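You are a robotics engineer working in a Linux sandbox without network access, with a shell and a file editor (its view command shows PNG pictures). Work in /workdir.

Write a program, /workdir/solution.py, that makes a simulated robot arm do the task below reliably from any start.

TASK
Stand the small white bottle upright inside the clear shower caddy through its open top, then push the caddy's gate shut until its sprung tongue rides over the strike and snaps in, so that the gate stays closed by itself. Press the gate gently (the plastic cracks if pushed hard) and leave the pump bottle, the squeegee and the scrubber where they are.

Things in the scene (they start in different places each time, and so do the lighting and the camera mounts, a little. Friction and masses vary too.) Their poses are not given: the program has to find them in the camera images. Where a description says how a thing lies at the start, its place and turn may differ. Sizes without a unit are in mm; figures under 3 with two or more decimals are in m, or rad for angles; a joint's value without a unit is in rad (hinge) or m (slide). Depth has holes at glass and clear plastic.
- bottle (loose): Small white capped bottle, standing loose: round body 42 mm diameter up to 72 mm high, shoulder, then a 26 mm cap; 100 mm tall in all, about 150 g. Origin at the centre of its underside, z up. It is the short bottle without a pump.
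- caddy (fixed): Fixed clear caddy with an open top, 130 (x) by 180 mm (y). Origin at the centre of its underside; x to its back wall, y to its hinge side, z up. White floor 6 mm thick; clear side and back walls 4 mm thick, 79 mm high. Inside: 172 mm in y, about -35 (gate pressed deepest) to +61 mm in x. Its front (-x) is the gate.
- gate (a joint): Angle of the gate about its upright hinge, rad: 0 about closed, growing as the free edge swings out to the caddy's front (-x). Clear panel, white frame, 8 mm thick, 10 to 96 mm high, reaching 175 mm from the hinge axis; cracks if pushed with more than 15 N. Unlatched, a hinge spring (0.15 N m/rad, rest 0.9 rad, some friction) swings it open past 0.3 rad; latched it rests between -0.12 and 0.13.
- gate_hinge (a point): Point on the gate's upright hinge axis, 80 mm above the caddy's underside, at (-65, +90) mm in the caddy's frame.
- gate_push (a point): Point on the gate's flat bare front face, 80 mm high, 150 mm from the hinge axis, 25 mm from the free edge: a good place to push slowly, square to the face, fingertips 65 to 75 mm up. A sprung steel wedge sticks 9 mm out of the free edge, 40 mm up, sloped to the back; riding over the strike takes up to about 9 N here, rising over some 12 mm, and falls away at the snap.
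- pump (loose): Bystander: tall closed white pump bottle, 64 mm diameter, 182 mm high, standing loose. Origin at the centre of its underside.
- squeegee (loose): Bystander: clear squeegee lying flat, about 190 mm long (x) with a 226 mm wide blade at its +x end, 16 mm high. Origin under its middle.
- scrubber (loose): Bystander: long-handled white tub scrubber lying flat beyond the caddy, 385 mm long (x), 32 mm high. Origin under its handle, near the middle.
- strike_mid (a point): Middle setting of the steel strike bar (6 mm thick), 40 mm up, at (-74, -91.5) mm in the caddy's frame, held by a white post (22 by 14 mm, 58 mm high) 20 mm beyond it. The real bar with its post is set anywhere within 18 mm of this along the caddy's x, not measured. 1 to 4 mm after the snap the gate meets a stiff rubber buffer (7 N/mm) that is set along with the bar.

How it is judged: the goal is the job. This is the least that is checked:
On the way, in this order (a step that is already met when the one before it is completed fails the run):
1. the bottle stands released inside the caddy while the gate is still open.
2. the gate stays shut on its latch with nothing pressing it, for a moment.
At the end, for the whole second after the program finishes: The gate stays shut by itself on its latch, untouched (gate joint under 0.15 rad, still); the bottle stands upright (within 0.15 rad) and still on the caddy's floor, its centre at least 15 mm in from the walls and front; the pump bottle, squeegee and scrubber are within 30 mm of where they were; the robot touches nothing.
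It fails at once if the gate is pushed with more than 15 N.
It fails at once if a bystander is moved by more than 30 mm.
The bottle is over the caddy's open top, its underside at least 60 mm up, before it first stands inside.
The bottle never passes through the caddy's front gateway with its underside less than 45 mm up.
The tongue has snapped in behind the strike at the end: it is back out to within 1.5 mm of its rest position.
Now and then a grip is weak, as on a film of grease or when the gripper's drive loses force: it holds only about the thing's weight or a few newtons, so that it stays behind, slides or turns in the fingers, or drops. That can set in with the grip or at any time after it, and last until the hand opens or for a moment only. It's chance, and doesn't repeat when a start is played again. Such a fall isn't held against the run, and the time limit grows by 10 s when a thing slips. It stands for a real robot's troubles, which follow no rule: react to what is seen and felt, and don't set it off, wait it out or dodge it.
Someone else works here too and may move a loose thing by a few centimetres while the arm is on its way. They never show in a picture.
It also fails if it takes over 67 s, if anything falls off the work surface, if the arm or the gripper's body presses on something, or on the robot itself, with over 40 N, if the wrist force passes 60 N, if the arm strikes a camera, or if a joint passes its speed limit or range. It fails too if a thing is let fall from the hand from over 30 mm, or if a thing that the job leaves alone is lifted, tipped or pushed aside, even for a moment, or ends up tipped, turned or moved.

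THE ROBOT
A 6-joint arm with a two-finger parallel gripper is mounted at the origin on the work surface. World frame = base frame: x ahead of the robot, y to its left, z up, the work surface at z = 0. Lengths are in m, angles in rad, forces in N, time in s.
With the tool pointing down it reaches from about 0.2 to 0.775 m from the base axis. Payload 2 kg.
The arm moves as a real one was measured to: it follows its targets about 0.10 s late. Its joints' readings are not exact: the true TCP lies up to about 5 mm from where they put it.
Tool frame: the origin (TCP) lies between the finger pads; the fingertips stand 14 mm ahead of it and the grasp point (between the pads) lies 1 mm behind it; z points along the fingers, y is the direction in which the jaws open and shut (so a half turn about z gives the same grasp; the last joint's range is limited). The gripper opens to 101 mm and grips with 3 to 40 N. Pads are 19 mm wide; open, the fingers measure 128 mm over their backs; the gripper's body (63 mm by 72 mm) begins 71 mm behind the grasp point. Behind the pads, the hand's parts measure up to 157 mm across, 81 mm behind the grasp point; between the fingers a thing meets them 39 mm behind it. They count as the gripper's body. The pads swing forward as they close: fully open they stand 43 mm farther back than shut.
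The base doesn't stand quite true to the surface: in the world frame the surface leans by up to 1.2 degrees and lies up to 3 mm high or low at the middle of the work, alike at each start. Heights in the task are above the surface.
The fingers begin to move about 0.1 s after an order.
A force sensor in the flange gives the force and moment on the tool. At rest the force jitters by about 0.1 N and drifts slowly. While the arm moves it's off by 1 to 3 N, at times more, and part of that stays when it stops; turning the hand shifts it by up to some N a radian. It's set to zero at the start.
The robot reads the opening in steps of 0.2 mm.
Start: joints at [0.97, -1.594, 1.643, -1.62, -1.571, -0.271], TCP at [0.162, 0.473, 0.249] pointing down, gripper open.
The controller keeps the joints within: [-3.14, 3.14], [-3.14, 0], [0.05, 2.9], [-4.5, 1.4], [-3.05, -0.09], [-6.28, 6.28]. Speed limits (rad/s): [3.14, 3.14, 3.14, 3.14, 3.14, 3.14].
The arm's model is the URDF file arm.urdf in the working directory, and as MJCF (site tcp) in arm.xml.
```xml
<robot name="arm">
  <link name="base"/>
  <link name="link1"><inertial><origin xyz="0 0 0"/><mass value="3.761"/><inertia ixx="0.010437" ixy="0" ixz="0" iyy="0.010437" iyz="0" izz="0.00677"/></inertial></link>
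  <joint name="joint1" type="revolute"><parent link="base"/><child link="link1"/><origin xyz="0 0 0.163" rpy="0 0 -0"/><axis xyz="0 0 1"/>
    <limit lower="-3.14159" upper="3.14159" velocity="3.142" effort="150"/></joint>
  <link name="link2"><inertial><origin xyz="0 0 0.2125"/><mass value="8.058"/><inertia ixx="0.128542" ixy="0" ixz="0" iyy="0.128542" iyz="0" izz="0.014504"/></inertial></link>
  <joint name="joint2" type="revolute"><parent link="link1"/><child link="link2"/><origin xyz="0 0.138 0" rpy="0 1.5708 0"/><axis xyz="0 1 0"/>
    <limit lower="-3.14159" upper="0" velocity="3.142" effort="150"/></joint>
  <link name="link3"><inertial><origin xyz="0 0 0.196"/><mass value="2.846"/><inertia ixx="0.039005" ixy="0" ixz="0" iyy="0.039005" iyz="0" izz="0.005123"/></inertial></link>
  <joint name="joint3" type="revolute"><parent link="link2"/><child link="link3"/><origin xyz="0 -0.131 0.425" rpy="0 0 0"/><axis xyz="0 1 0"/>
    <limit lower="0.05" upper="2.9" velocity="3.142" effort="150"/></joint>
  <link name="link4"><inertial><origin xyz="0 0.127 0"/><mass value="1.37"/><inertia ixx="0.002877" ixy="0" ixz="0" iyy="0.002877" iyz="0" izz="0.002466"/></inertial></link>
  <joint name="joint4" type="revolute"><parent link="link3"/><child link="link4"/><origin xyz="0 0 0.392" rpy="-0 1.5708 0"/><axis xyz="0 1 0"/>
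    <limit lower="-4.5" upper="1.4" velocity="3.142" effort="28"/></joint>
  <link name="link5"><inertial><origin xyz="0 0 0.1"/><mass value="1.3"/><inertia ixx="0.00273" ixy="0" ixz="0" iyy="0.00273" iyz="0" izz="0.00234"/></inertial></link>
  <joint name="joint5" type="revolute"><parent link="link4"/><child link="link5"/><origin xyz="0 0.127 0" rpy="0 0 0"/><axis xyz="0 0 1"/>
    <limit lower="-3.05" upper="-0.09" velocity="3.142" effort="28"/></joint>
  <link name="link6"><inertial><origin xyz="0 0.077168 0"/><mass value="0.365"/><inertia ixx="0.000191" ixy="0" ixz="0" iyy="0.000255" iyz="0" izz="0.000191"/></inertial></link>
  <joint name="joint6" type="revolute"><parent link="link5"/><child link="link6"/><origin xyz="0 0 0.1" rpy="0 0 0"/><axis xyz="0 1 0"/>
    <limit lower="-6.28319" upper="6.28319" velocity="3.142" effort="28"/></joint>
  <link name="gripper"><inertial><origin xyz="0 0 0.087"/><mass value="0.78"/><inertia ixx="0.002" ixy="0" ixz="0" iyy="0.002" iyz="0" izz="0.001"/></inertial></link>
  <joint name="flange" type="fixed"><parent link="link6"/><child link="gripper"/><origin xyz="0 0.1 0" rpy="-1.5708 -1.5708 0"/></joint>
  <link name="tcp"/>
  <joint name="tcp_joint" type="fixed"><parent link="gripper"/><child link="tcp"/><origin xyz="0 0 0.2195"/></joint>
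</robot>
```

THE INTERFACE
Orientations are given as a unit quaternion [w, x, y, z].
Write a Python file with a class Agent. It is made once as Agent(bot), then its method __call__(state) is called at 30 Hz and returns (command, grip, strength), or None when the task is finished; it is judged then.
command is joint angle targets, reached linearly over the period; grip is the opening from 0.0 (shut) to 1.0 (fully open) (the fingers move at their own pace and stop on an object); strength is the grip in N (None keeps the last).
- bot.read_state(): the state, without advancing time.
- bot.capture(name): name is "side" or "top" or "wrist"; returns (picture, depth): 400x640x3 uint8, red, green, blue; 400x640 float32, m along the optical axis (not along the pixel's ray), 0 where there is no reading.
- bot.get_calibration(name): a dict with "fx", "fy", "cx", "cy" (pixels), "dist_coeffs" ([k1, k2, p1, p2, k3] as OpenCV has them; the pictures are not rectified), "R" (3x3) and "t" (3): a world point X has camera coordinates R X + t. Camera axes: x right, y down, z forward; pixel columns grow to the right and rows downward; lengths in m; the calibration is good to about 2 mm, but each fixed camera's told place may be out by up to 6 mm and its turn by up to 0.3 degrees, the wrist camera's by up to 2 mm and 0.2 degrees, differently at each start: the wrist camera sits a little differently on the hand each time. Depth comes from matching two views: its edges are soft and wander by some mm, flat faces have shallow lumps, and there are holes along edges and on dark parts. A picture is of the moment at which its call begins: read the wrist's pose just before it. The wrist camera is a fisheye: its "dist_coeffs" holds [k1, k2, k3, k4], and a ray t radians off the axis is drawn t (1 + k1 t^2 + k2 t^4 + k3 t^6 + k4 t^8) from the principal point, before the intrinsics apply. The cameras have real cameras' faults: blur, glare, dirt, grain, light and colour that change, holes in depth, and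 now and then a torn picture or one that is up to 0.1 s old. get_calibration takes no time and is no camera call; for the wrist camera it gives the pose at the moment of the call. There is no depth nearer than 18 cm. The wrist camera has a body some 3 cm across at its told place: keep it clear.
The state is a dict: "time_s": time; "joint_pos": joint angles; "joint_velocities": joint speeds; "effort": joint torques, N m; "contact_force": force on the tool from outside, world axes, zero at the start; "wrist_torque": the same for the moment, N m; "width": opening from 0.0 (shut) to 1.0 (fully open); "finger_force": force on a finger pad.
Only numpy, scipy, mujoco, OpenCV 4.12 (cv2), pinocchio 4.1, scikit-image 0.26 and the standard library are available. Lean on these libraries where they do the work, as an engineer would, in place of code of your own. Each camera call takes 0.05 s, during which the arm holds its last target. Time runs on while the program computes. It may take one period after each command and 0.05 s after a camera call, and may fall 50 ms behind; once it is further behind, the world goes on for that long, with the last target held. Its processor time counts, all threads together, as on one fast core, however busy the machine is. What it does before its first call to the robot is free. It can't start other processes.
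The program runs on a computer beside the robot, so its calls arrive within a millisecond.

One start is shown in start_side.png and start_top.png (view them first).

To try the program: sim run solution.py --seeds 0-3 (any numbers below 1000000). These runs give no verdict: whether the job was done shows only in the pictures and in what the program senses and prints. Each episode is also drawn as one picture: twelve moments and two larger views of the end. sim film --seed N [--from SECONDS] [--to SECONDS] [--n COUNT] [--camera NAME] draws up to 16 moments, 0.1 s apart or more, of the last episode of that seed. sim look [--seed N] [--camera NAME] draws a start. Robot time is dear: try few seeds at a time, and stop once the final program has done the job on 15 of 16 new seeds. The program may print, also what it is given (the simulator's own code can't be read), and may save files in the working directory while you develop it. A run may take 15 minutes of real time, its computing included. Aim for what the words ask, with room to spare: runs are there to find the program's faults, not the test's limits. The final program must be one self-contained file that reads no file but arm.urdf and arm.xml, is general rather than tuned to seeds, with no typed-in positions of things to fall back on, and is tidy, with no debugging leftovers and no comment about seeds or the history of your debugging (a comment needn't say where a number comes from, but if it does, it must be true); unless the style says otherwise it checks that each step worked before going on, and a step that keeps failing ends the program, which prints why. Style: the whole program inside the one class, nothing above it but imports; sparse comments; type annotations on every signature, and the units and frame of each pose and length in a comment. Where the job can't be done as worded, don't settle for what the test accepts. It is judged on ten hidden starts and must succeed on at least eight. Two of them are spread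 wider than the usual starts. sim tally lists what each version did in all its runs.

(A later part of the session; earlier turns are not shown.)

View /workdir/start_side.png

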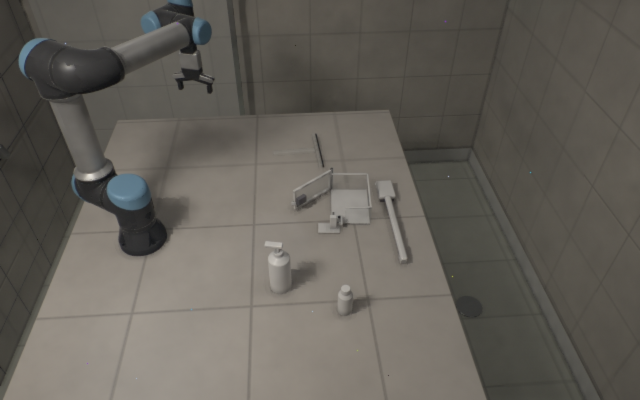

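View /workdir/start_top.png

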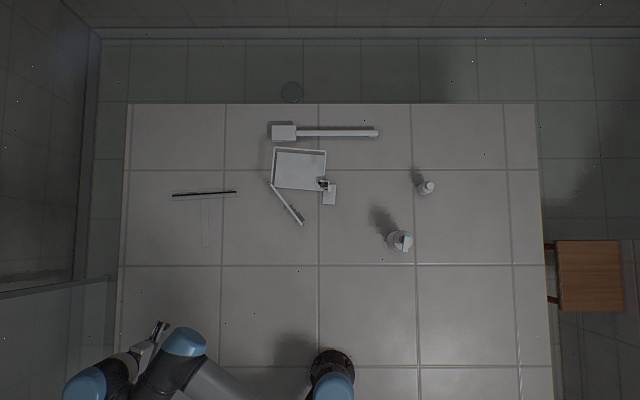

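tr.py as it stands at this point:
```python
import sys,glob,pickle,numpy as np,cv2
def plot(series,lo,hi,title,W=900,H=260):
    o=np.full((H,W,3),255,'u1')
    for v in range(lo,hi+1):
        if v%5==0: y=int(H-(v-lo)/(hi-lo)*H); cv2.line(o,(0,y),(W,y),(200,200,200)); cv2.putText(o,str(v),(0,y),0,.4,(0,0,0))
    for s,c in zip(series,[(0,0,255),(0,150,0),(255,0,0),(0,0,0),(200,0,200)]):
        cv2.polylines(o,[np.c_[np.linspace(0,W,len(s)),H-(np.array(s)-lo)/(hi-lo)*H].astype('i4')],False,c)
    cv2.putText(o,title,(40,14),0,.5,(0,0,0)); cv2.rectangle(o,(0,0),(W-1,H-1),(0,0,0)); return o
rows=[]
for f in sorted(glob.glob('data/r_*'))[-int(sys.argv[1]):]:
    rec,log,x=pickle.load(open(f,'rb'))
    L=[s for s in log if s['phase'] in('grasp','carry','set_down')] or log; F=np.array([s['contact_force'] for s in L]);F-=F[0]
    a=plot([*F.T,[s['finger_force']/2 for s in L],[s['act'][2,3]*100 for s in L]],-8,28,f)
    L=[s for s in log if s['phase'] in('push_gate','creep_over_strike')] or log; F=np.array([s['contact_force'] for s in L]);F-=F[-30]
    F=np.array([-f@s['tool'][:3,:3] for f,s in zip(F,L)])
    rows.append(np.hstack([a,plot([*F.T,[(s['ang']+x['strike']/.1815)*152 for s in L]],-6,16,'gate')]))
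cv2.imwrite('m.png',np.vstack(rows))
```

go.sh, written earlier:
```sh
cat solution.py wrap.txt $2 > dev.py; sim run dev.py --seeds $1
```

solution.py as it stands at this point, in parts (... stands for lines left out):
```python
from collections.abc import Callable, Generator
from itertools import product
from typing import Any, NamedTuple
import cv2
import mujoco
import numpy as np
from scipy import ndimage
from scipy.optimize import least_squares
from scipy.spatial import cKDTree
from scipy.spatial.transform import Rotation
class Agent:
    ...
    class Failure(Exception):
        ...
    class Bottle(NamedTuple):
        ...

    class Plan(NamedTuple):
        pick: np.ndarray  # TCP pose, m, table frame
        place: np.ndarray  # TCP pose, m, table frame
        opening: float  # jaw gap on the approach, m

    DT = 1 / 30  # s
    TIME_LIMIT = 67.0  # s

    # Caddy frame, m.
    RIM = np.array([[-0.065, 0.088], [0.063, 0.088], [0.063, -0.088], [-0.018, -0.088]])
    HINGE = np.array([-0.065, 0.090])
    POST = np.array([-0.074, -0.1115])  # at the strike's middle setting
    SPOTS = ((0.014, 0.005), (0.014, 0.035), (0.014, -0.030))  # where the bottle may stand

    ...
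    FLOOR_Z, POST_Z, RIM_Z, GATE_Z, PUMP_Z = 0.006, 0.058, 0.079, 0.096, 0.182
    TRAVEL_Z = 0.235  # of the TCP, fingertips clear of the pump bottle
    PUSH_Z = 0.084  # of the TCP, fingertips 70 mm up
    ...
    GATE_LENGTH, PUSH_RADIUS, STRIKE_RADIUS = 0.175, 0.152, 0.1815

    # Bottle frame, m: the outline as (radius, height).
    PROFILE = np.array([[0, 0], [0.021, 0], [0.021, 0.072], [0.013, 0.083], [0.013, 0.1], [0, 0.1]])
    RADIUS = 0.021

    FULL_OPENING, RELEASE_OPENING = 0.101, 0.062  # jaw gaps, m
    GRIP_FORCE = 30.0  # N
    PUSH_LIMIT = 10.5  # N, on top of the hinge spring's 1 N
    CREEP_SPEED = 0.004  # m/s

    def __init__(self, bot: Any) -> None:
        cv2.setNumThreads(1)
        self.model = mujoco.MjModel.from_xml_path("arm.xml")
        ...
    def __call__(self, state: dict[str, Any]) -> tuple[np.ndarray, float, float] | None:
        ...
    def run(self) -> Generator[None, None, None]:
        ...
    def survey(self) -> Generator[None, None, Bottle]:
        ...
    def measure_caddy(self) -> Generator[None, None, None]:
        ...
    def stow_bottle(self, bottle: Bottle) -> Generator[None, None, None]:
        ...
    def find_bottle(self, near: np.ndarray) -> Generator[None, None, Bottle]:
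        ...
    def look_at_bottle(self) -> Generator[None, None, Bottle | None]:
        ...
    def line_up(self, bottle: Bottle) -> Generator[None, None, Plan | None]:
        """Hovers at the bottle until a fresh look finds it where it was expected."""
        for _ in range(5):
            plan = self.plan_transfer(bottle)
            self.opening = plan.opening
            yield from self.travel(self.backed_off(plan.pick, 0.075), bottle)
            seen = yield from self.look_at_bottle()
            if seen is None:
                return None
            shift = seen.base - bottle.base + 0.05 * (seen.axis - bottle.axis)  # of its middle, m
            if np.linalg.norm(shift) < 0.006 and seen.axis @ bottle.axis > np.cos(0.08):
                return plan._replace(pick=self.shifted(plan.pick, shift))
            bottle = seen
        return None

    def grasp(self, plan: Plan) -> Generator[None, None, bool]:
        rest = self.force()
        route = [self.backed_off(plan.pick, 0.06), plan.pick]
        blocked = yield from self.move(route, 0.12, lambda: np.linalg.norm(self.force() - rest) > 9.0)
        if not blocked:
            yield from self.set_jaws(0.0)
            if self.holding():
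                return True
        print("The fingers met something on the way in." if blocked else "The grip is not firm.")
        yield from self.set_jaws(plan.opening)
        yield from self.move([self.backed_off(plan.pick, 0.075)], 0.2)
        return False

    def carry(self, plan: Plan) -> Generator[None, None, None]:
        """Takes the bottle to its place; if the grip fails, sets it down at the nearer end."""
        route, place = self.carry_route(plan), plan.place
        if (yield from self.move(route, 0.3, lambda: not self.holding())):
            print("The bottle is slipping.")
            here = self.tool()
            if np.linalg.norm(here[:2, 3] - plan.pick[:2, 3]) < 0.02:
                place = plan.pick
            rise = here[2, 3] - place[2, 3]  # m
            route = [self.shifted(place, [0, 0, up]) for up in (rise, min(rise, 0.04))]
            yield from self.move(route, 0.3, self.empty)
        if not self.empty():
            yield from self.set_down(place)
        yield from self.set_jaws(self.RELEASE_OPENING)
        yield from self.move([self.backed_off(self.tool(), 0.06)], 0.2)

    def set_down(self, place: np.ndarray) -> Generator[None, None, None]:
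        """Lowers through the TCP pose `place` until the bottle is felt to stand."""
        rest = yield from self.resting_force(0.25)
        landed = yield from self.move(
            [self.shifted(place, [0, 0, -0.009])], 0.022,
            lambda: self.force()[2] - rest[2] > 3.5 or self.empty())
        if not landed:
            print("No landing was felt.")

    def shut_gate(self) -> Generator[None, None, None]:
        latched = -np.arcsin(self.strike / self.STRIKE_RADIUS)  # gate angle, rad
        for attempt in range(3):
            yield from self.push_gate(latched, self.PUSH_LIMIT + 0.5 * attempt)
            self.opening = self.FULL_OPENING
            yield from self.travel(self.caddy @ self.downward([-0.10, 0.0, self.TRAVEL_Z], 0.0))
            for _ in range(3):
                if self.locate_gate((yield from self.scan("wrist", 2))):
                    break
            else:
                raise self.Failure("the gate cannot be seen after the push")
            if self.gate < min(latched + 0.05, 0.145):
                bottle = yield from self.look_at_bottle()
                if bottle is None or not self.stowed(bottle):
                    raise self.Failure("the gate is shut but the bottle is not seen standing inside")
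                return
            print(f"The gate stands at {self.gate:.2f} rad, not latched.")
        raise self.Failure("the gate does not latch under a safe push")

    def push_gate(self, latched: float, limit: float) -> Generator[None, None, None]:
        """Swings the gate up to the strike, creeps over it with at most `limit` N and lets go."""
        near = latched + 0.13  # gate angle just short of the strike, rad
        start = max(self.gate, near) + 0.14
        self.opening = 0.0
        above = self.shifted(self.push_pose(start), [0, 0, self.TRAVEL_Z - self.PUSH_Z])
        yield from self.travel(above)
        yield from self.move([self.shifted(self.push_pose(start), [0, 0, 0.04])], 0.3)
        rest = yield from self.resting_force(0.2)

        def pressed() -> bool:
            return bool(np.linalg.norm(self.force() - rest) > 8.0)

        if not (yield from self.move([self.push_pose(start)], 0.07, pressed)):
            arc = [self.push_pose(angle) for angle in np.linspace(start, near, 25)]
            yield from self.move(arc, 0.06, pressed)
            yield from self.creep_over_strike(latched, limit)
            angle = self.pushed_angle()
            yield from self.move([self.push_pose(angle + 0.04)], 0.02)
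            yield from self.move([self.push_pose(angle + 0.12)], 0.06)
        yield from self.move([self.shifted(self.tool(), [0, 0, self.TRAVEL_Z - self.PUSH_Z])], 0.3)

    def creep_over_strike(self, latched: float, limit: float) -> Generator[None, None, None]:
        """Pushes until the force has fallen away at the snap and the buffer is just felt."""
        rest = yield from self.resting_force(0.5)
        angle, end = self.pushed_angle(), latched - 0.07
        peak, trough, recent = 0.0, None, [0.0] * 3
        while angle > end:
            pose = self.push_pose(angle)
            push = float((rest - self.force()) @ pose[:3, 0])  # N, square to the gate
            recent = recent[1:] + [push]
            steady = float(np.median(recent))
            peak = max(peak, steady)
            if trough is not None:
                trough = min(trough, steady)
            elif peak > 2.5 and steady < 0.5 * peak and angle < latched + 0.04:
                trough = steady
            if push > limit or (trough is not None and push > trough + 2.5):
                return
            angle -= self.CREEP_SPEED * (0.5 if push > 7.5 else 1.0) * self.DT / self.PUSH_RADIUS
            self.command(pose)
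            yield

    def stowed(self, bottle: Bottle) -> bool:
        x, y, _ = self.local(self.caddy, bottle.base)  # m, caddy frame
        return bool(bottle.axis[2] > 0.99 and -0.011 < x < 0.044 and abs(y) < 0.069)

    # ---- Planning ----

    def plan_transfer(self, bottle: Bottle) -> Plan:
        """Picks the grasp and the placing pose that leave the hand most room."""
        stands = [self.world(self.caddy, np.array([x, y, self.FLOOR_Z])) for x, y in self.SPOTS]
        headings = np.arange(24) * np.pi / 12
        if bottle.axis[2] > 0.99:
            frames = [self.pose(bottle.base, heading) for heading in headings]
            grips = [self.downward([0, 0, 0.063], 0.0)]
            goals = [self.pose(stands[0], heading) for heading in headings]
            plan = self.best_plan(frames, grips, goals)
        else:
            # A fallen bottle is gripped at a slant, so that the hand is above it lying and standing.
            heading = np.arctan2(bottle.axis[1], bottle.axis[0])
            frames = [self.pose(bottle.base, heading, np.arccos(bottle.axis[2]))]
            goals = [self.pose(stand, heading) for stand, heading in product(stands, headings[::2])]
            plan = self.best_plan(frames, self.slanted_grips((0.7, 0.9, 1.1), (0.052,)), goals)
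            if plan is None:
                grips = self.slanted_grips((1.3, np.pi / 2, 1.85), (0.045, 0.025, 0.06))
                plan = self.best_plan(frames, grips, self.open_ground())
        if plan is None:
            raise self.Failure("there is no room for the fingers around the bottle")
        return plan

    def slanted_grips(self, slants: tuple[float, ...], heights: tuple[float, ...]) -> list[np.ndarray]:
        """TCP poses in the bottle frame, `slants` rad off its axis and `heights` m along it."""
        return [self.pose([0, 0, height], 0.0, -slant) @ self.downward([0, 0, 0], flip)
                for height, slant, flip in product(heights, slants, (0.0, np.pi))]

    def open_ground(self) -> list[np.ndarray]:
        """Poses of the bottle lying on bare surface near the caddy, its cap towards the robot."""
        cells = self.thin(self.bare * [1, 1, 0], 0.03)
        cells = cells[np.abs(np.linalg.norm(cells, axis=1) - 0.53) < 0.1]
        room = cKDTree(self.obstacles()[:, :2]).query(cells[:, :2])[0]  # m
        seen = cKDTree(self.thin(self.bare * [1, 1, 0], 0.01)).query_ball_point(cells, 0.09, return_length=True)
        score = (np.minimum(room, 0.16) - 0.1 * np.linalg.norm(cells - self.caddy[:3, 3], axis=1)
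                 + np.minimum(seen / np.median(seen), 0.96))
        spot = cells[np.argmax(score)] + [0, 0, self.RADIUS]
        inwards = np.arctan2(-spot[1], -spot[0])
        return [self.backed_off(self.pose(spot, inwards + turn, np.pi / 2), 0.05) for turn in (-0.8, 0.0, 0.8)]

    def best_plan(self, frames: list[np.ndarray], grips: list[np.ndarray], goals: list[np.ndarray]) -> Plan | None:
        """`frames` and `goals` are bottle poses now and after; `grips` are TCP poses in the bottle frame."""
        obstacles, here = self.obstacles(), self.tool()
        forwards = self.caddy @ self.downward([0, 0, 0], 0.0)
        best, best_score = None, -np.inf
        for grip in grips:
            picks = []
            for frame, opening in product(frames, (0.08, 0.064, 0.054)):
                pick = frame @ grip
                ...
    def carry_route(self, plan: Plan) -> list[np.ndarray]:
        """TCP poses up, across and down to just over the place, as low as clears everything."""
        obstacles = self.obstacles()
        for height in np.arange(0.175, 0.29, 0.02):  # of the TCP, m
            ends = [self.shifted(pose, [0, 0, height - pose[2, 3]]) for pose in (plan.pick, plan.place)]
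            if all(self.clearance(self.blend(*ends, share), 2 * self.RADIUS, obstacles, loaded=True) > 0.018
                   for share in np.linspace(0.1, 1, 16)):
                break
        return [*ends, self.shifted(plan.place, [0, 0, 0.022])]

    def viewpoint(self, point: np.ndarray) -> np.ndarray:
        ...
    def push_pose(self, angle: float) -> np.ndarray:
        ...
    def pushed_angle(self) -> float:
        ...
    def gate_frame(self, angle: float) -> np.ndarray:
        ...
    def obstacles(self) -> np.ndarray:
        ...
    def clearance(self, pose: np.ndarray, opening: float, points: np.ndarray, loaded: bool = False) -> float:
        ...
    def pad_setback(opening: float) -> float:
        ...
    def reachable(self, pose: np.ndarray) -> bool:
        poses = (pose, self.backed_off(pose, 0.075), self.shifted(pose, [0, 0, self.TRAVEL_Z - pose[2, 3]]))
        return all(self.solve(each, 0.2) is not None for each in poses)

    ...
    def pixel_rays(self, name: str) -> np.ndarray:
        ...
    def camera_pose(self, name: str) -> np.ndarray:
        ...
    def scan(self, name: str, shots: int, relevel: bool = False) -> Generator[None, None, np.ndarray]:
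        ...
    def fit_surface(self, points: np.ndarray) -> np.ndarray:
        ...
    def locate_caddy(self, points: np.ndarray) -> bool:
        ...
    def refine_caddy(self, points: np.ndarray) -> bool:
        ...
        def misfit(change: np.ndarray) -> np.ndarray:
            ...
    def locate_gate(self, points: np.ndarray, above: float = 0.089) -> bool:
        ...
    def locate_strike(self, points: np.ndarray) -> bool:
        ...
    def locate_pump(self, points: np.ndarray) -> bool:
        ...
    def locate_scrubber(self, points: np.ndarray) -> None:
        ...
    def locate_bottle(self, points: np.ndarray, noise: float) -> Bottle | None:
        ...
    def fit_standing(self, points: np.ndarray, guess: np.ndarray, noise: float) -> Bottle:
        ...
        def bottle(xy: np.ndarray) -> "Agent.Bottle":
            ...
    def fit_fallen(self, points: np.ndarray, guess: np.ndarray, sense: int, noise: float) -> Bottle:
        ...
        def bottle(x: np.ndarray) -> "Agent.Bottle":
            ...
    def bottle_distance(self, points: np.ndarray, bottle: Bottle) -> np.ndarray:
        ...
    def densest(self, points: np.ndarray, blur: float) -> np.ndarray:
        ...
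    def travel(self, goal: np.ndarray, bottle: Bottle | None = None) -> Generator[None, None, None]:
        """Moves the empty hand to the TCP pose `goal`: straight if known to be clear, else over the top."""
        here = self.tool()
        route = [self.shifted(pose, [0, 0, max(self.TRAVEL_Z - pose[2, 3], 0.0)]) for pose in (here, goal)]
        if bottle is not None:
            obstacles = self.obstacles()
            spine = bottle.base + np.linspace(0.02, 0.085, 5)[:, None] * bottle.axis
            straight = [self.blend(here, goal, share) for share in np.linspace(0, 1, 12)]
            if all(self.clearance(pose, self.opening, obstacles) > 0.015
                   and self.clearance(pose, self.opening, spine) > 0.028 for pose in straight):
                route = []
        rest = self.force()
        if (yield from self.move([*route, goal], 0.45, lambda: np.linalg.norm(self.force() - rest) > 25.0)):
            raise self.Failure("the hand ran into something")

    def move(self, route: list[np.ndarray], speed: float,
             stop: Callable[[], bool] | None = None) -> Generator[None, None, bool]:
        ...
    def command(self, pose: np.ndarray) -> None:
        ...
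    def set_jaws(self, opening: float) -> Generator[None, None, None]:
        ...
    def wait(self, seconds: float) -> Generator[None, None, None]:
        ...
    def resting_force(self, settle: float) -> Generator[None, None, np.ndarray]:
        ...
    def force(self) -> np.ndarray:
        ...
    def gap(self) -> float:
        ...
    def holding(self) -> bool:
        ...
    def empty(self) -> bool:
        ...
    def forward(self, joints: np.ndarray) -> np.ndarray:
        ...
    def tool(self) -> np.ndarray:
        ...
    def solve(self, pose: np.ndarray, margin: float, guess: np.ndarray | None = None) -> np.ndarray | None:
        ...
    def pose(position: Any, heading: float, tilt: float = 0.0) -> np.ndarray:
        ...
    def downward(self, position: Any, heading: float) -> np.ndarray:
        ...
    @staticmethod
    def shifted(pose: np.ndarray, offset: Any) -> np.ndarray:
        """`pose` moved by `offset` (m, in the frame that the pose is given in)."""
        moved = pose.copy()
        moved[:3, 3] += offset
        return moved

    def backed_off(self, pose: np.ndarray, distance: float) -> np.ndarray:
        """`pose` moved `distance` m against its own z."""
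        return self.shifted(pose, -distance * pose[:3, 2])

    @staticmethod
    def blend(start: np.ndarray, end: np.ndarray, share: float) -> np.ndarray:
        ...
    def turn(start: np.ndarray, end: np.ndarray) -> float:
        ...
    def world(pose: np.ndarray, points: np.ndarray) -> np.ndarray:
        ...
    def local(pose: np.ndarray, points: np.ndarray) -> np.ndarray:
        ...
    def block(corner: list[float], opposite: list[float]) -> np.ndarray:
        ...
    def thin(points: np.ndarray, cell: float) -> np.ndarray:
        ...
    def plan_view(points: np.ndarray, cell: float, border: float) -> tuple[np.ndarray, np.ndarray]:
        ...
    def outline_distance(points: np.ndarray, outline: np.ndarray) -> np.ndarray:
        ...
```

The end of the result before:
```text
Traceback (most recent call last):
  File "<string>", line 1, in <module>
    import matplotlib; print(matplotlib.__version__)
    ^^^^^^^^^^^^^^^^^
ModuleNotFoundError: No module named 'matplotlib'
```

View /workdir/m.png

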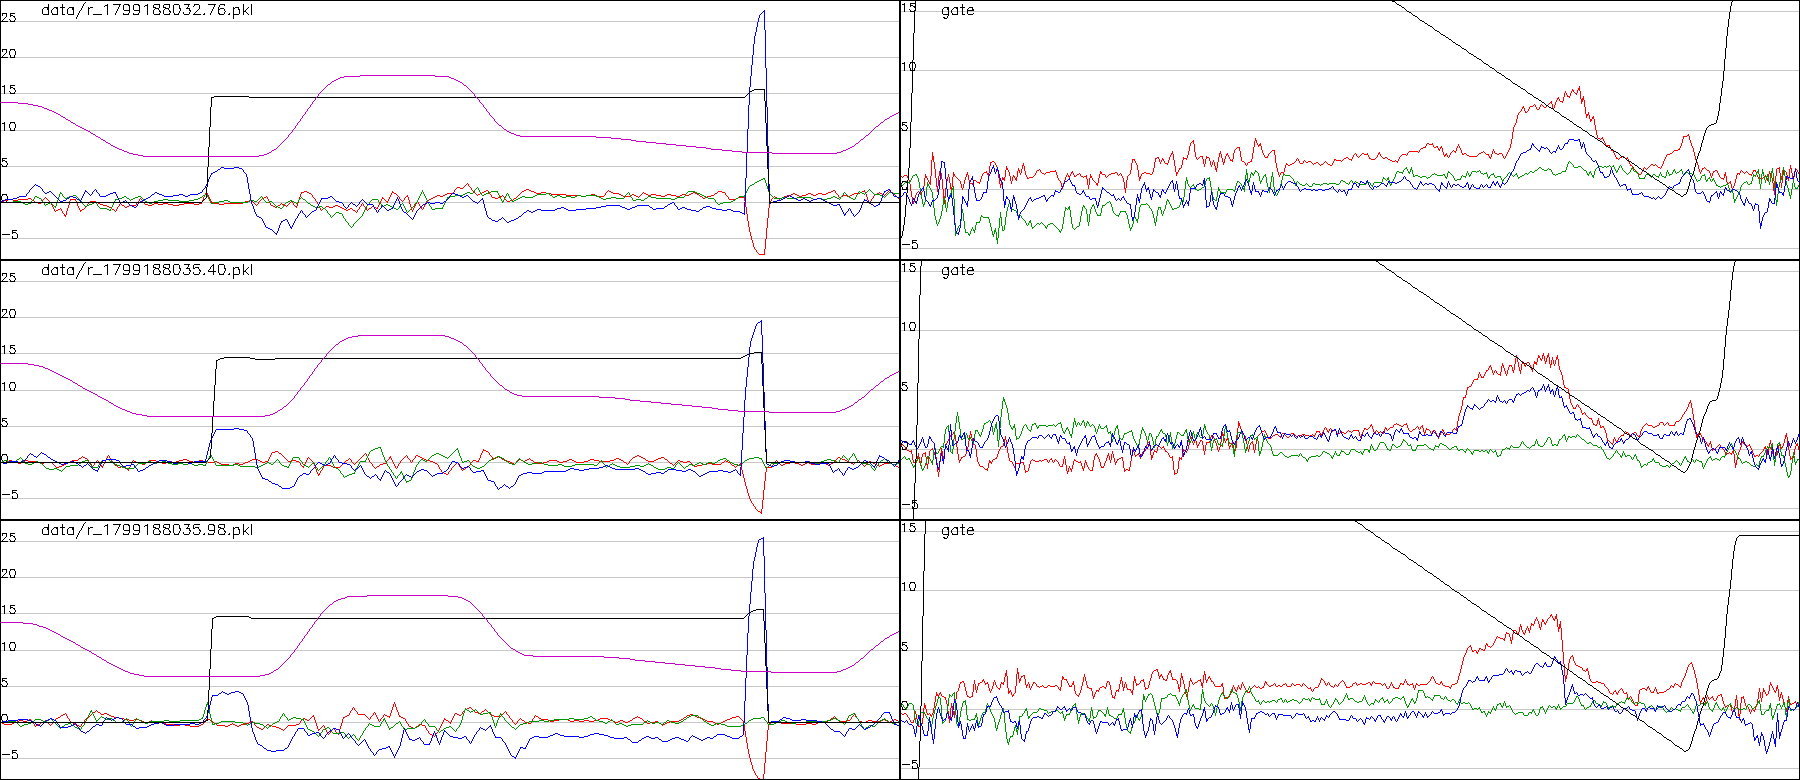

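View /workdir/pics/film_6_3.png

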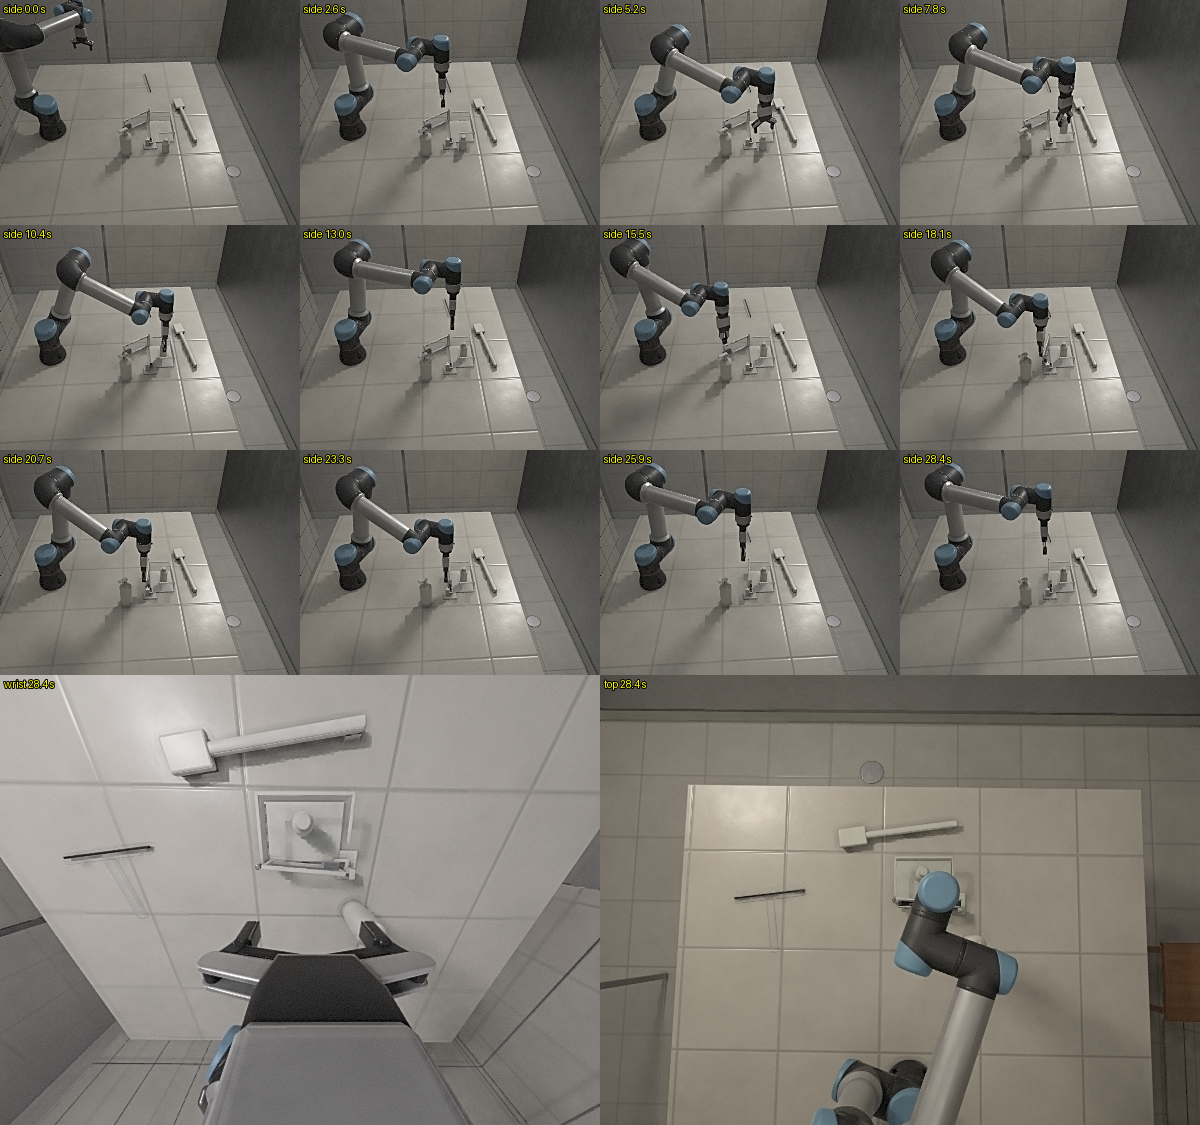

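```bash
cd /workdir; cat > ed.py <<'E'
s=open('solution.py').read()
def rep(a,b):
    global s
    assert s.count(a)>=1,a
    s=s.replace(a,b); open('solution.py','w').write(s)
def fn(a,b,t):
    rep(s[s.index('    def '+a+'('):s.index('    def '+b+'(')],t.lstrip('\n')+'\n')
E
python3 - <<'E'
from ed import *
fn('set_down','stowed','''
    def set_down(self, place: np.ndarray) -> Generator[None, None, None]:
        """Lowers through the TCP pose `place` until the bottle is felt to stand."""
        rest = yield from self.resting_force(0.2)
        landed = yield from self.move(
            [self.shifted(place, [0, 0, -0.009])], 0.012,
            lambda: self.force()[2] - rest[2] > 3.0 or self.empty())
        if not landed:
            print("No landing was felt.")
        self.command(self.shifted(self.tool(), [0, 0, 0.001]))

    def shut_gate(self) -> Generator[None, None, None]:
        latched = -np.arcsin(self.strike / self.STRIKE_RADIUS)  # gate angle, rad
        for attempt in range(3):
            snapped = yield from self.push_gate(latched, self.PUSH_LIMIT + 0.5 * attempt)
            self.opening = self.FULL_OPENING
            yield from self.travel(self.caddy @ self.downward([-0.10, 0.0, self.TRAVEL_Z], 0.0))
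            for _ in range(3):
                if self.locate_gate((yield from self.scan("wrist", 2))):
                    break
            else:
                raise self.Failure("the gate cannot be seen after the push")
            if self.gate < latched + (0.025 if snapped else 0.012):
                bottle = yield from self.look_at_bottle()
                if bottle is None or not self.stowed(bottle):
                    raise self.Failure("the gate is shut but the bottle is not seen standing inside")
                return
            print(f"The gate stands at {self.gate:.2f} rad, not latched.")
        raise self.Failure("the gate does not latch under a safe push")

    def push_gate(self, latched: float, limit: float) -> Generator[None, None, bool]:
        """Swings the gate shut with at most `limit` N and lets go. Returns whether the snap was felt."""
        near = latched + 0.13  # gate angle just short of the strike, rad
        start = max(self.gate, near) + 0.14
        lift = [0, 0, self.TRAVEL_Z - self.PUSH_Z]  # m
        self.opening = 0.0
        yield from self.travel(self.shifted(self.push_pose(start), lift))
        yield from self.move([self.shifted(self.push_pose(start), [0, 0, 0.036])], 0.3)
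        rest = yield from self.resting_force(0.2)

        def pressed() -> bool:
            return bool(np.linalg.norm(self.force() - rest) > 8.0)

        snapped = False
        if not (yield from self.move([self.push_pose(start)], 0.06, pressed)):
            arc = [self.push_pose(angle) for angle in np.linspace(start, near, 25)]
            yield from self.move(arc, 0.06, pressed)
            snapped = yield from self.creep_over_strike(latched, limit)
            angle = self.pushed_angle()
            yield from self.move([self.push_pose(angle + 0.04)], 0.02)
            yield from self.move([self.push_pose(angle + 0.12)], 0.06)
        yield from self.move([self.shifted(self.tool(), lift)], 0.3)
        return snapped

    def creep_over_strike(self, latched: float, limit: float) -> Generator[None, None, bool]:
        """Pushes until the force has fallen away at the snap and rises again on the buffer."""
        rest = yield from self.resting_force(0.5)
        angle, rise = self.pushed_angle(), 0.0  # rad, m
        peak, snapped, recent = 0.0, False, [0.0] * 3
        while angle > latched - 0.08:
            pose, load = self.push_pose(angle), self.force() - rest
            push = float(-load @ pose[:3, 0])  # N, square to the gate
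            if np.linalg.norm(load) > limit or (snapped and push > max(4.0, 0.7 * peak)):
                break
            recent = recent[1:] + [push]
            if not snapped:
                peak = max(peak, float(np.median(recent)))
                snapped = peak > 2.0 and max(recent) < 0.4 * peak and angle < latched + 0.05
            speed = self.CREEP_SPEED * (0.5 if push > 7.5 else 4.0 if angle > latched + 0.14 else 1.0)
            angle -= speed * self.DT / self.PUSH_RADIUS
            # Yielding upwards keeps the fingers' friction from bearing down on the gate.
            rise = np.clip(rise + 0.0003 * load[2] * self.DT, -0.003, 0.003)
            self.command(self.shifted(pose, [0, 0, rise]))
            yield
        return snapped
''')
rep("self.travel(self.backed_off(plan.pick, 0.075), bottle)","self.travel(self.backed_off(plan.pick, self.HOVER), bottle)")
rep("route = [self.backed_off(plan.pick, 0.06), plan.pick]","route = [self.backed_off(plan.pick, self.HOVER - 0.01), plan.pick]")
rep("self.move(route, 0.12, lambda: np.linalg.norm(self.force() - rest) > 9.0)","self.move(route, 0.05, lambda: np.linalg.norm(self.force() - rest) > 7.0)")
rep('''        yield from self.set_jaws(plan.opening)
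        yield from self.move([self.backed_off(plan.pick, 0.075)], 0.2)''','''        if not blocked:
            yield from self.set_jaws(plan.opening)
        yield from self.move([self.backed_off(plan.pick, self.HOVER)], 0.2)''')
rep('''        print("The fingers met something on the way in." if blocked else "The grip is not firm.")
        if not blocked:
            yield from self.set_jaws(plan.opening)
''','''            yield from self.set_jaws(plan.opening)
        print("The fingers met something on the way in." if blocked else "The grip is not firm.")
''')
rep("self.backed_off(pose, 0.075)","self.backed_off(pose, self.HOVER)")
rep("    GRIP_FORCE = ","    HOVER = 0.06  # m back along the tool's z for the last look before a grasp\n    GRIP_FORCE = ")
E
sed -i 's/f"{s.pushed_angle()+/f"{r} {s.pushed_angle()+/' wrap.txt
sh go.sh 10-15; python3 tr.py 6
```

View /workdir/m.png

```text
seed 10: ran (30.91 s, 0.47 s of it while the program computed)
  peaks (forces smoothed over 0.04 s; joint_speed as a share of its limit): {'wrist_N': 7.15, 'joint_speed': 0.51}
  printed:
    2.7 measure_caddy [0.6108 0.0433] -0.19 gate 0.88 strike 0.0016 pump [-0.1216 -0.2807]
    4.3 look_at_bottle [-0.0223 -0.4279  0.    ] 
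    5.5 look_at_bottle [-0.0213 -0.4277  0.    ] 
    7.5 grasp True 0.0406 28.9
    12.2 set_down 0.0692
    14.5 look_at_bottle [0.0133 0.0045 0.006 ] 
    26.4 creep_over_strike True -0.024
    29.5 look_at_bottle [0.0139 0.0045 0.006 ] 
    29.5 shut_gate gate -0.023 vs -0.009
    Done: the bottle stands in the caddy and the gate is latched.
    data/r_1799188210.38.pkl
seed 11: ran (30.06 s, 0.59 s of it while the program computed)
  peaks (forces smoothed over 0.04 s; joint_speed as a share of its limit): {'wrist_N': 6.61, 'joint_speed': 0.5}
  printed:
    3.0 measure_caddy [0.6958 0.0168] -0.25 gate 0.80 strike -0.0118 pump [-0.2092 -0.285 ]
    4.5 look_at_bottle [-0.0137 -0.369   0.    ] 
    5.7 look_at_bottle [-0.013  -0.3682  0.    ] 
    7.6 grasp True 0.0406 29.6
    12.0 set_down 0.0712
    14.3 look_at_bottle [0.0149 0.0018 0.006 ] 
    25.6 creep_over_strike True -0.020
    28.7 look_at_bottle [0.0145 0.0016 0.006 ] 
    28.7 shut_gate gate 0.059 vs 0.065
    Done: the bottle stands in the caddy and the gate is latched.
    data/r_1799188209.14.pkl
seed 12: ran (28.71 s, 0.41 s of it while the program computed)
  peaks (forces smoothed over 0.04 s; joint_speed as a share of its limit): {'wrist_N': 7.35, 'joint_speed': 0.47}
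  printed:
    2.8 measure_caddy [0.6764 0.0083] -0.18 gate 0.67 strike -0.0045 pump [-0.195  -0.2697]
    4.2 look_at_bottle [-0.091  -0.2756  0.    ] 
    5.3 look_at_bottle [-0.0906 -0.2747  0.    ] 
    7.3 grasp True 0.0406 28.6
    11.5 set_down 0.0700
    13.7 look_at_bottle [0.0144 0.0038 0.006 ] 
    24.2 creep_over_strike True -0.008
    27.3 look_at_bottle [0.0148 0.0032 0.006 ] 
    27.3 shut_gate gate 0.022 vs 0.025
    Done: the bottle stands in the caddy and the gate is latched.
    data/r_1799188212.04.pkl
seed 13: ran (28.89 s, 0.36 s of it while the program computed)
  peaks (forces smoothed over 0.04 s; joint_speed as a share of its limit): {'wrist_N': 6.62, 'joint_speed': 0.49}; upsets: ['bottle was moved 32 mm at 2.3 s']
  printed:
    2.8 measure_caddy [ 0.6479 -0.0384] -0.14 gate 0.98 strike -0.0139 pump [ 0.0197 -0.3031]
    4.1 look_at_bottle [-0.2265 -0.159   0.    ] 
    5.3 look_at_bottle [-0.2256 -0.158   0.    ] 
    7.2 grasp True 0.0406 27.7
    11.4 set_down 0.0704
    13.6 look_at_bottle [0.0142 0.0018 0.006 ] 
    24.5 creep_over_strike True 0.002
    27.6 look_at_bottle [0.0144 0.0014 0.006 ] 
    27.6 shut_gate gate 0.075 vs 0.077
    Done: the bottle stands in the caddy and the gate is latched.
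    data/r_1799188209.68.pkl
seed 14: ran (31.15 s, 0.52 s of it while the program computed)
  peaks (forces smoothed over 0.04 s; joint_speed as a share of its limit): {'wrist_N': 7.17, 'joint_speed': 0.46}
  printed:
    2.9 measure_caddy [0.7127 0.0762] 0.13 gate 0.95 strike 0.0057 pump [-0.3297 -0.2774]
    4.3 look_at_bottle [-0.2777 -0.2244  0.    ] 
    6.0 look_at_bottle [-0.2753 -0.224   0.    ] 
    8.0 grasp True 0.0408 27.3
    12.4 set_down 0.0704
    14.6 look_at_bottle [0.0137 0.0033 0.006 ] 
    26.7 creep_over_strike True -0.027
    29.9 look_at_bottle [0.0146 0.0031 0.006 ] 
    29.9 shut_gate gate -0.039 vs -0.031
    Done: the bottle stands in the caddy and the gate is latched.
    data/r_1799188249.38.pkl
seed 15: ran (31.38 s, 0.52 s of it while the program computed)
  peaks (forces smoothed over 0.04 s; joint_speed as a share of its limit): {'wrist_N': 7.73, 'joint_speed': 0.55}
  printed:
    2.5 measure_caddy [0.6094 0.1638] -0.24 gate 1.00 strike 0.0026 pump [ 0.1406 -0.439 ]
    4.2 look_at_bottle [-0.0056 -0.4549  0.    ] 
    5.4 look_at_bottle [-0.005  -0.4541  0.    ] 
    7.3 grasp True 0.0406 29.3
    12.0 set_down 0.0704
    14.4 look_at_bottle [0.0132 0.0053 0.006 ] 
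    26.9 creep_over_strike True -0.023
    30.0 look_at_bottle [0.0143 0.0042 0.006 ] 
    30.0 shut_gate gate -0.024 vs -0.014
    Done: the bottle stands in the caddy and the gate is latched.
    data/r_1799188251.22.pkl
seed 10 drawn, picture: /workdir/pics/film_12_10.png
seed 11 drawn, picture: /workdir/pics/film_12_11.png
seed 12 drawn, picture: /workdir/pics/film_12_12.png
seed 13 drawn, picture: /workdir/pics/film_12_13.png
seed 14 drawn, picture: /workdir/pics/film_12_14.png
seed 15 drawn, picture: /workdir/pics/film_12_15.png
6 run
```

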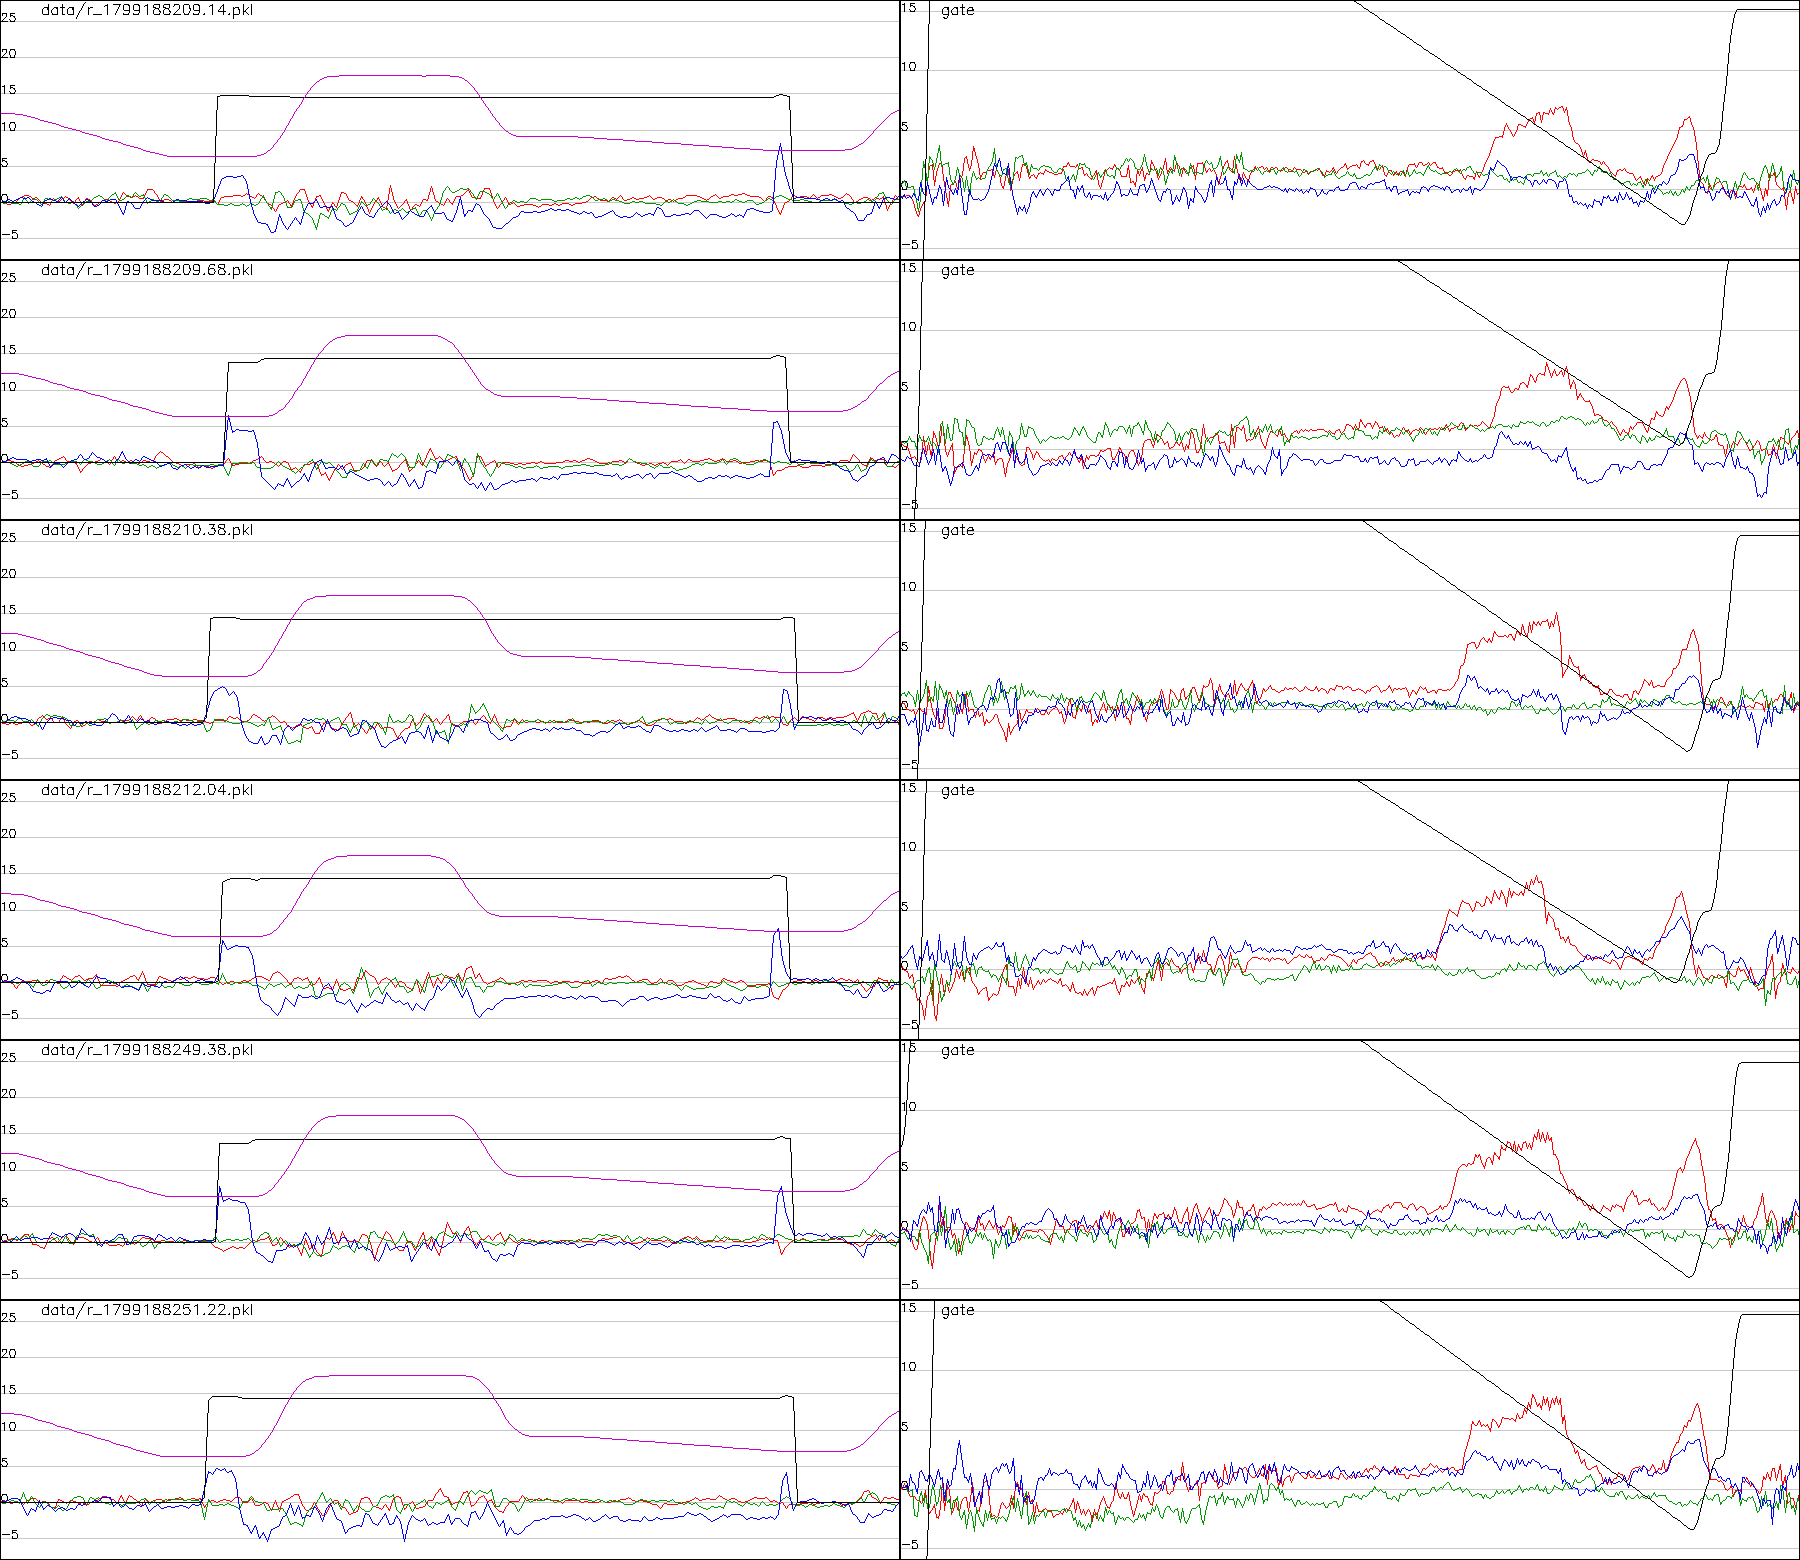

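```bash
cd /workdir; python3 - <<'E'
from ed import *
fn('carry','set_down','''
    def carry(self, plan: Plan) -> Generator[None, None, None]:
        place = plan.place
        if (yield from self.move(self.carry_route(plan), 0.3, lambda: not self.holding())):
            print("The bottle is slipping.")
            place = yield from self.cut_carry_short(plan)
        if not self.empty():
            yield from self.set_down(place)
        if self.empty():
            print("The bottle is out of the hand.")
        else:
            yield from self.set_jaws(self.RELEASE_OPENING)
        yield from self.move([self.backed_off(self.tool(), self.HOVER)], 0.2)
        self.opening = self.RELEASE_OPENING

    def cut_carry_short(self, plan: Plan) -> Generator[None, None, np.ndarray]:
        """Brings a slipping bottle over the nearest safe place and returns the TCP pose there."""
        sag = 0.048  # m, the most that it can have slid and still be held by its cap
        yield from self.set_jaws(0.0)
        here = self.tool()
        way = (here[:3, 3] - plan.pick[:3, 3]) * [1, 1, 0]  # m
        if np.linalg.norm(way) < 0.03:
            place = plan.pick
        elif self.room_on_surface(here[None, :2, 3])[0] > 0.09:
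            place = self.shifted(plan.pick, way)
        else:
            place = plan.place
        height = here[2, 3]  # of the TCP, m
        if np.linalg.norm(here[:2, 3] - place[:2, 3]) > 0.03:
            height += sag
        route = [self.at_height(here, height), self.at_height(place, height),
                 self.at_height(place, min(height, place[2, 3] + sag))]
        yield from self.move(route, 0.25, self.empty)
        return place
''')
fn('open_ground','best_plan','''
    def open_ground(self) -> list[np.ndarray]:
        """Poses of the bottle lying on bare surface near the caddy, its cap towards the robot."""
        cells = self.thin(self.bare * [1, 1, 0], 0.03)[:, :2]
        cells = cells[np.abs(np.linalg.norm(cells, axis=1) - 0.53) < 0.1]  # the middle of the arm's reach
        score = np.minimum(self.room_on_surface(cells), 0.16) - 0.1 * np.linalg.norm(cells - self.caddy[:2, 3], axis=1)
        x, y = cells[np.argmax(score)]
        return [self.backed_off(self.pose([x, y, self.RADIUS], np.arctan2(-y, -x) + turn, np.pi / 2), 0.05)
                for turn in (-0.8, 0.0, 0.8)]

    def room_on_surface(self, spots: np.ndarray) -> np.ndarray:
        """For each (x, y), the distance to the nearest obstacle, or 0 if it was not seen bare; m, table frame."""
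        patches = spots[:, None] + self.block([-0.05, -0.05, 0], [0.05, 0.05, 0])[::5, :2]
        bare = cKDTree(self.bare[:, :2]).query(patches)[0].max(axis=1) < 0.012
        return bare * cKDTree(self.obstacles()[:, :2]).query(spots)[0]
''')
rep('''    def backed_off(''','''    def at_height(self, pose: np.ndarray, height: float) -> np.ndarray:
        """`pose` moved straight up or down to `height` (m, table frame)."""
        return self.shifted(pose, [0, 0, height - pose[2, 3]])

    def backed_off(''')
rep("self.shifted(pose, [0, 0, height - pose[2, 3]]) for","self.at_height(pose, height) for")
rep("self.shifted(pose, [0, 0, self.TRAVEL_Z - pose[2, 3]])","self.at_height(pose, self.TRAVEL_Z)")
rep("self.shifted(pose, [0, 0, max(self.TRAVEL_Z - pose[2, 3], 0.0)])","self.at_height(pose, max(self.TRAVEL_Z, pose[2, 3]))")
rep("latched + 0.13 ","latched + 0.15 ");rep("latched + 0.14 else","latched + 0.16 else")
rep("    TIME_LIMIT = 67.0  # s\n","")
E
cat > drop.txt <<'E'

Logged=Agent
class Agent(Logged):
    n=0
    def __call__(s,st):
        r=super().__call__(st)
        if s.n==0: s.k=int(np.random.default_rng().integers(18,42))
        if s.phase=='carry' or s.n: s.n+=1
        if r and s.k<=s.n<s.k+4:
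            if s.n==s.k: print('TEST DROP',st['time_s'],s.local(s.caddy,s.tool()[:3,3]))
            return r[0],.55,r[2]
        return r
E
cat >> wrap.txt <<'E'
def _p(s,b):
    p=Base.plan_transfer(s,b)
    if b.axis[2]<1: print('   plan z',p.pick[:3,2],'x',p.pick[:3,0],'->',s.local(s.caddy,p.place[:3,3]),p.place[:3,2],p.opening)
    return p
Agent.plan_transfer=_p
E
sh go.sh 20-23 drop.txt
```

```text
seed 20: ran (39.04 s, 0.68 s of it while the program computed)
  peaks (forces smoothed over 0.04 s; joint_speed as a share of its limit): {'wrist_N': 8.05, 'joint_speed': 0.64}; upsets: ['bottle was moved 26 mm at 3.6 s']
  printed:
    2.7 measure_caddy [0.6592 0.0968] -0.03 gate 0.96 strike -0.0017 pump [-0.0772 -0.3821]
    4.5 look_at_bottle [-0.3147 -0.3775  0.    ] 
    5.6 look_at_bottle [-0.3136 -0.3776  0.    ] 
    7.6 grasp True 0.0408 26.7
    TEST DROP 8.45 [-0.2495 -0.3037  0.1751]
    The bottle is slipping.
    The bottle is out of the hand.
    10.9 look_at_bottle [-0.1996 -0.2388  0.0206] [ 0.5499  0.8352 -0.0013]
    The bottle does not stand in the caddy yet; going for it again.
       plan z [-0.3424 -0.52   -0.7825] x [ 0.4303  0.6536 -0.6226] -> [0.014 0.005 0.058] [ 0.7833  0.     -0.6216] 0.08
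    12.8 look_at_bottle [-0.1991 -0.2375  0.0202] [0.5521 0.8337 0.0028]
    14.7 grasp True 0.0408 28.1
    19.3 set_down 0.0590
    22.2 look_at_bottle [0.0133 0.0026 0.006 ] 
    34.6 creep_over_strike True -0.011
    37.7 look_at_bottle [0.0131 0.0027 0.006 ] 
    37.7 shut_gate gate 0.009 vs 0.010
    Done: the bottle stands in the caddy and the gate is latched.
    data/r_1799188327.62.pkl
seed 21: ran (12.21 s, 0.84 s of it while the program computed)
  peaks (forces smoothed over 0.04 s; joint_speed as a share of its limit): {'wrist_N': 7.26, 'joint_speed': 0.36}
  printed:
    3.1 measure_caddy [ 0.6051 -0.026 ] -0.22 gate 0.76 strike 0.0056 pump [ 0.0806 -0.2375]
    4.3 look_at_bottle [-0.1003 -0.187   0.    ] 
    5.5 look_at_bottle [-0.0994 -0.1859  0.    ] 
    7.5 grasp True 0.0406 27.2
    TEST DROP 8.3917 [-0.0337 -0.0764  0.1752]
    The bottle is slipping.
    The bottle is out of the hand.
    10.8 look_at_bottle [ 0.0411 -0.0245  0.0268] [0.2208 0.9753 0.0013]
    The bottle does not stand in the caddy yet; going for it again.
    Giving up: there is no room for the fingers around the bottle.
    data/r_1799188298.56.pkl
seed 22: ran (12.27 s, 0.4 s of it while the program computed)
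  peaks (forces smoothed over 0.04 s; joint_speed as a share of its limit): {'wrist_N': 6.1, 'joint_speed': 0.4}
  printed:
    2.9 measure_caddy [ 0.6676 -0.0146] 0.04 gate 0.95 strike -0.0007 pump [-0.2547 -0.2206]
    4.2 look_at_bottle [-0.0834 -0.2549  0.    ] 
    5.3 look_at_bottle [-0.0823 -0.2548  0.    ] 
    7.2 grasp True 0.0406 29.3
    TEST DROP 8.4583 [-0.0062 -0.0506  0.175 ]
    The bottle is slipping.
    The bottle is out of the hand.
    10.9 look_at_bottle [ 0.0086 -0.0146  0.0261] [0.1219 0.9925 0.004 ]
    The bottle does not stand in the caddy yet; going for it again.
    Giving up: there is no room for the fingers around the bottle.
    data/r_1799188298.69.pkl
seed 23: ran (40.81 s, 0.57 s of it while the program computed)
  peaks (forces smoothed over 0.04 s; joint_speed as a share of its limit): {'wrist_N': 7.25, 'joint_speed': 0.64}; upsets: ['bottle was moved 27 mm at 3.3 s']
  printed:
    2.6 measure_caddy [0.6606 0.134 ] -0.21 gate 1.07 strike 0.0067 pump [-0.1778 -0.4128]
    4.2 look_at_bottle [ 0.0915 -0.3426  0.    ] 
    5.4 look_at_bottle [ 0.0919 -0.3419  0.    ] 
    7.3 grasp True 0.0406 29.1
    TEST DROP 8.4417 [ 0.0511 -0.1584  0.175 ]
    The bottle is slipping.
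    The bottle is out of the hand.
    10.9 look_at_bottle [-0.0046 -0.2062  0.0218] [ 0.5845 -0.8112 -0.0166]
    The bottle does not stand in the caddy yet; going for it again.
       plan z [-0.2738  0.38   -0.8835] x [ 0.5165 -0.7168 -0.4684] -> [0.014 0.035 0.058] [ 0.7718  0.4456 -0.4536] 0.08
    12.5 look_at_bottle [-0.0152 -0.2174  0.0208] [ 0.5669 -0.8238 -0.0031]
       plan z [-0.3538  0.514  -0.7814] x [ 0.443  -0.6437 -0.624 ] -> [0.014 0.005 0.058] [ 0.7833  0.     -0.6216] 0.08
    13.5 look_at_bottle [-0.0151 -0.2172  0.0203] [ 0.5686 -0.8226  0.0031]
    15.4 grasp True 0.0408 28.6
    20.1 set_down 0.0582
    23.0 look_at_bottle [0.0145 0.002  0.006 ] 
    36.3 creep_over_strike True -0.020
    39.4 look_at_bottle [0.0135 0.0014 0.006 ] 
    39.4 shut_gate gate -0.039 vs -0.037
    Done: the bottle stands in the caddy and the gate is latched.
    data/r_1799188329.56.pkl
seed 20 drawn, picture: /workdir/pics/film_16_20.png
seed 21 drawn, picture: /workdir/pics/film_16_21.png
seed 22 drawn, picture: /workdir/pics/film_16_22.png
seed 23 drawn, picture: /workdir/pics/film_16_23.png
4 run
```

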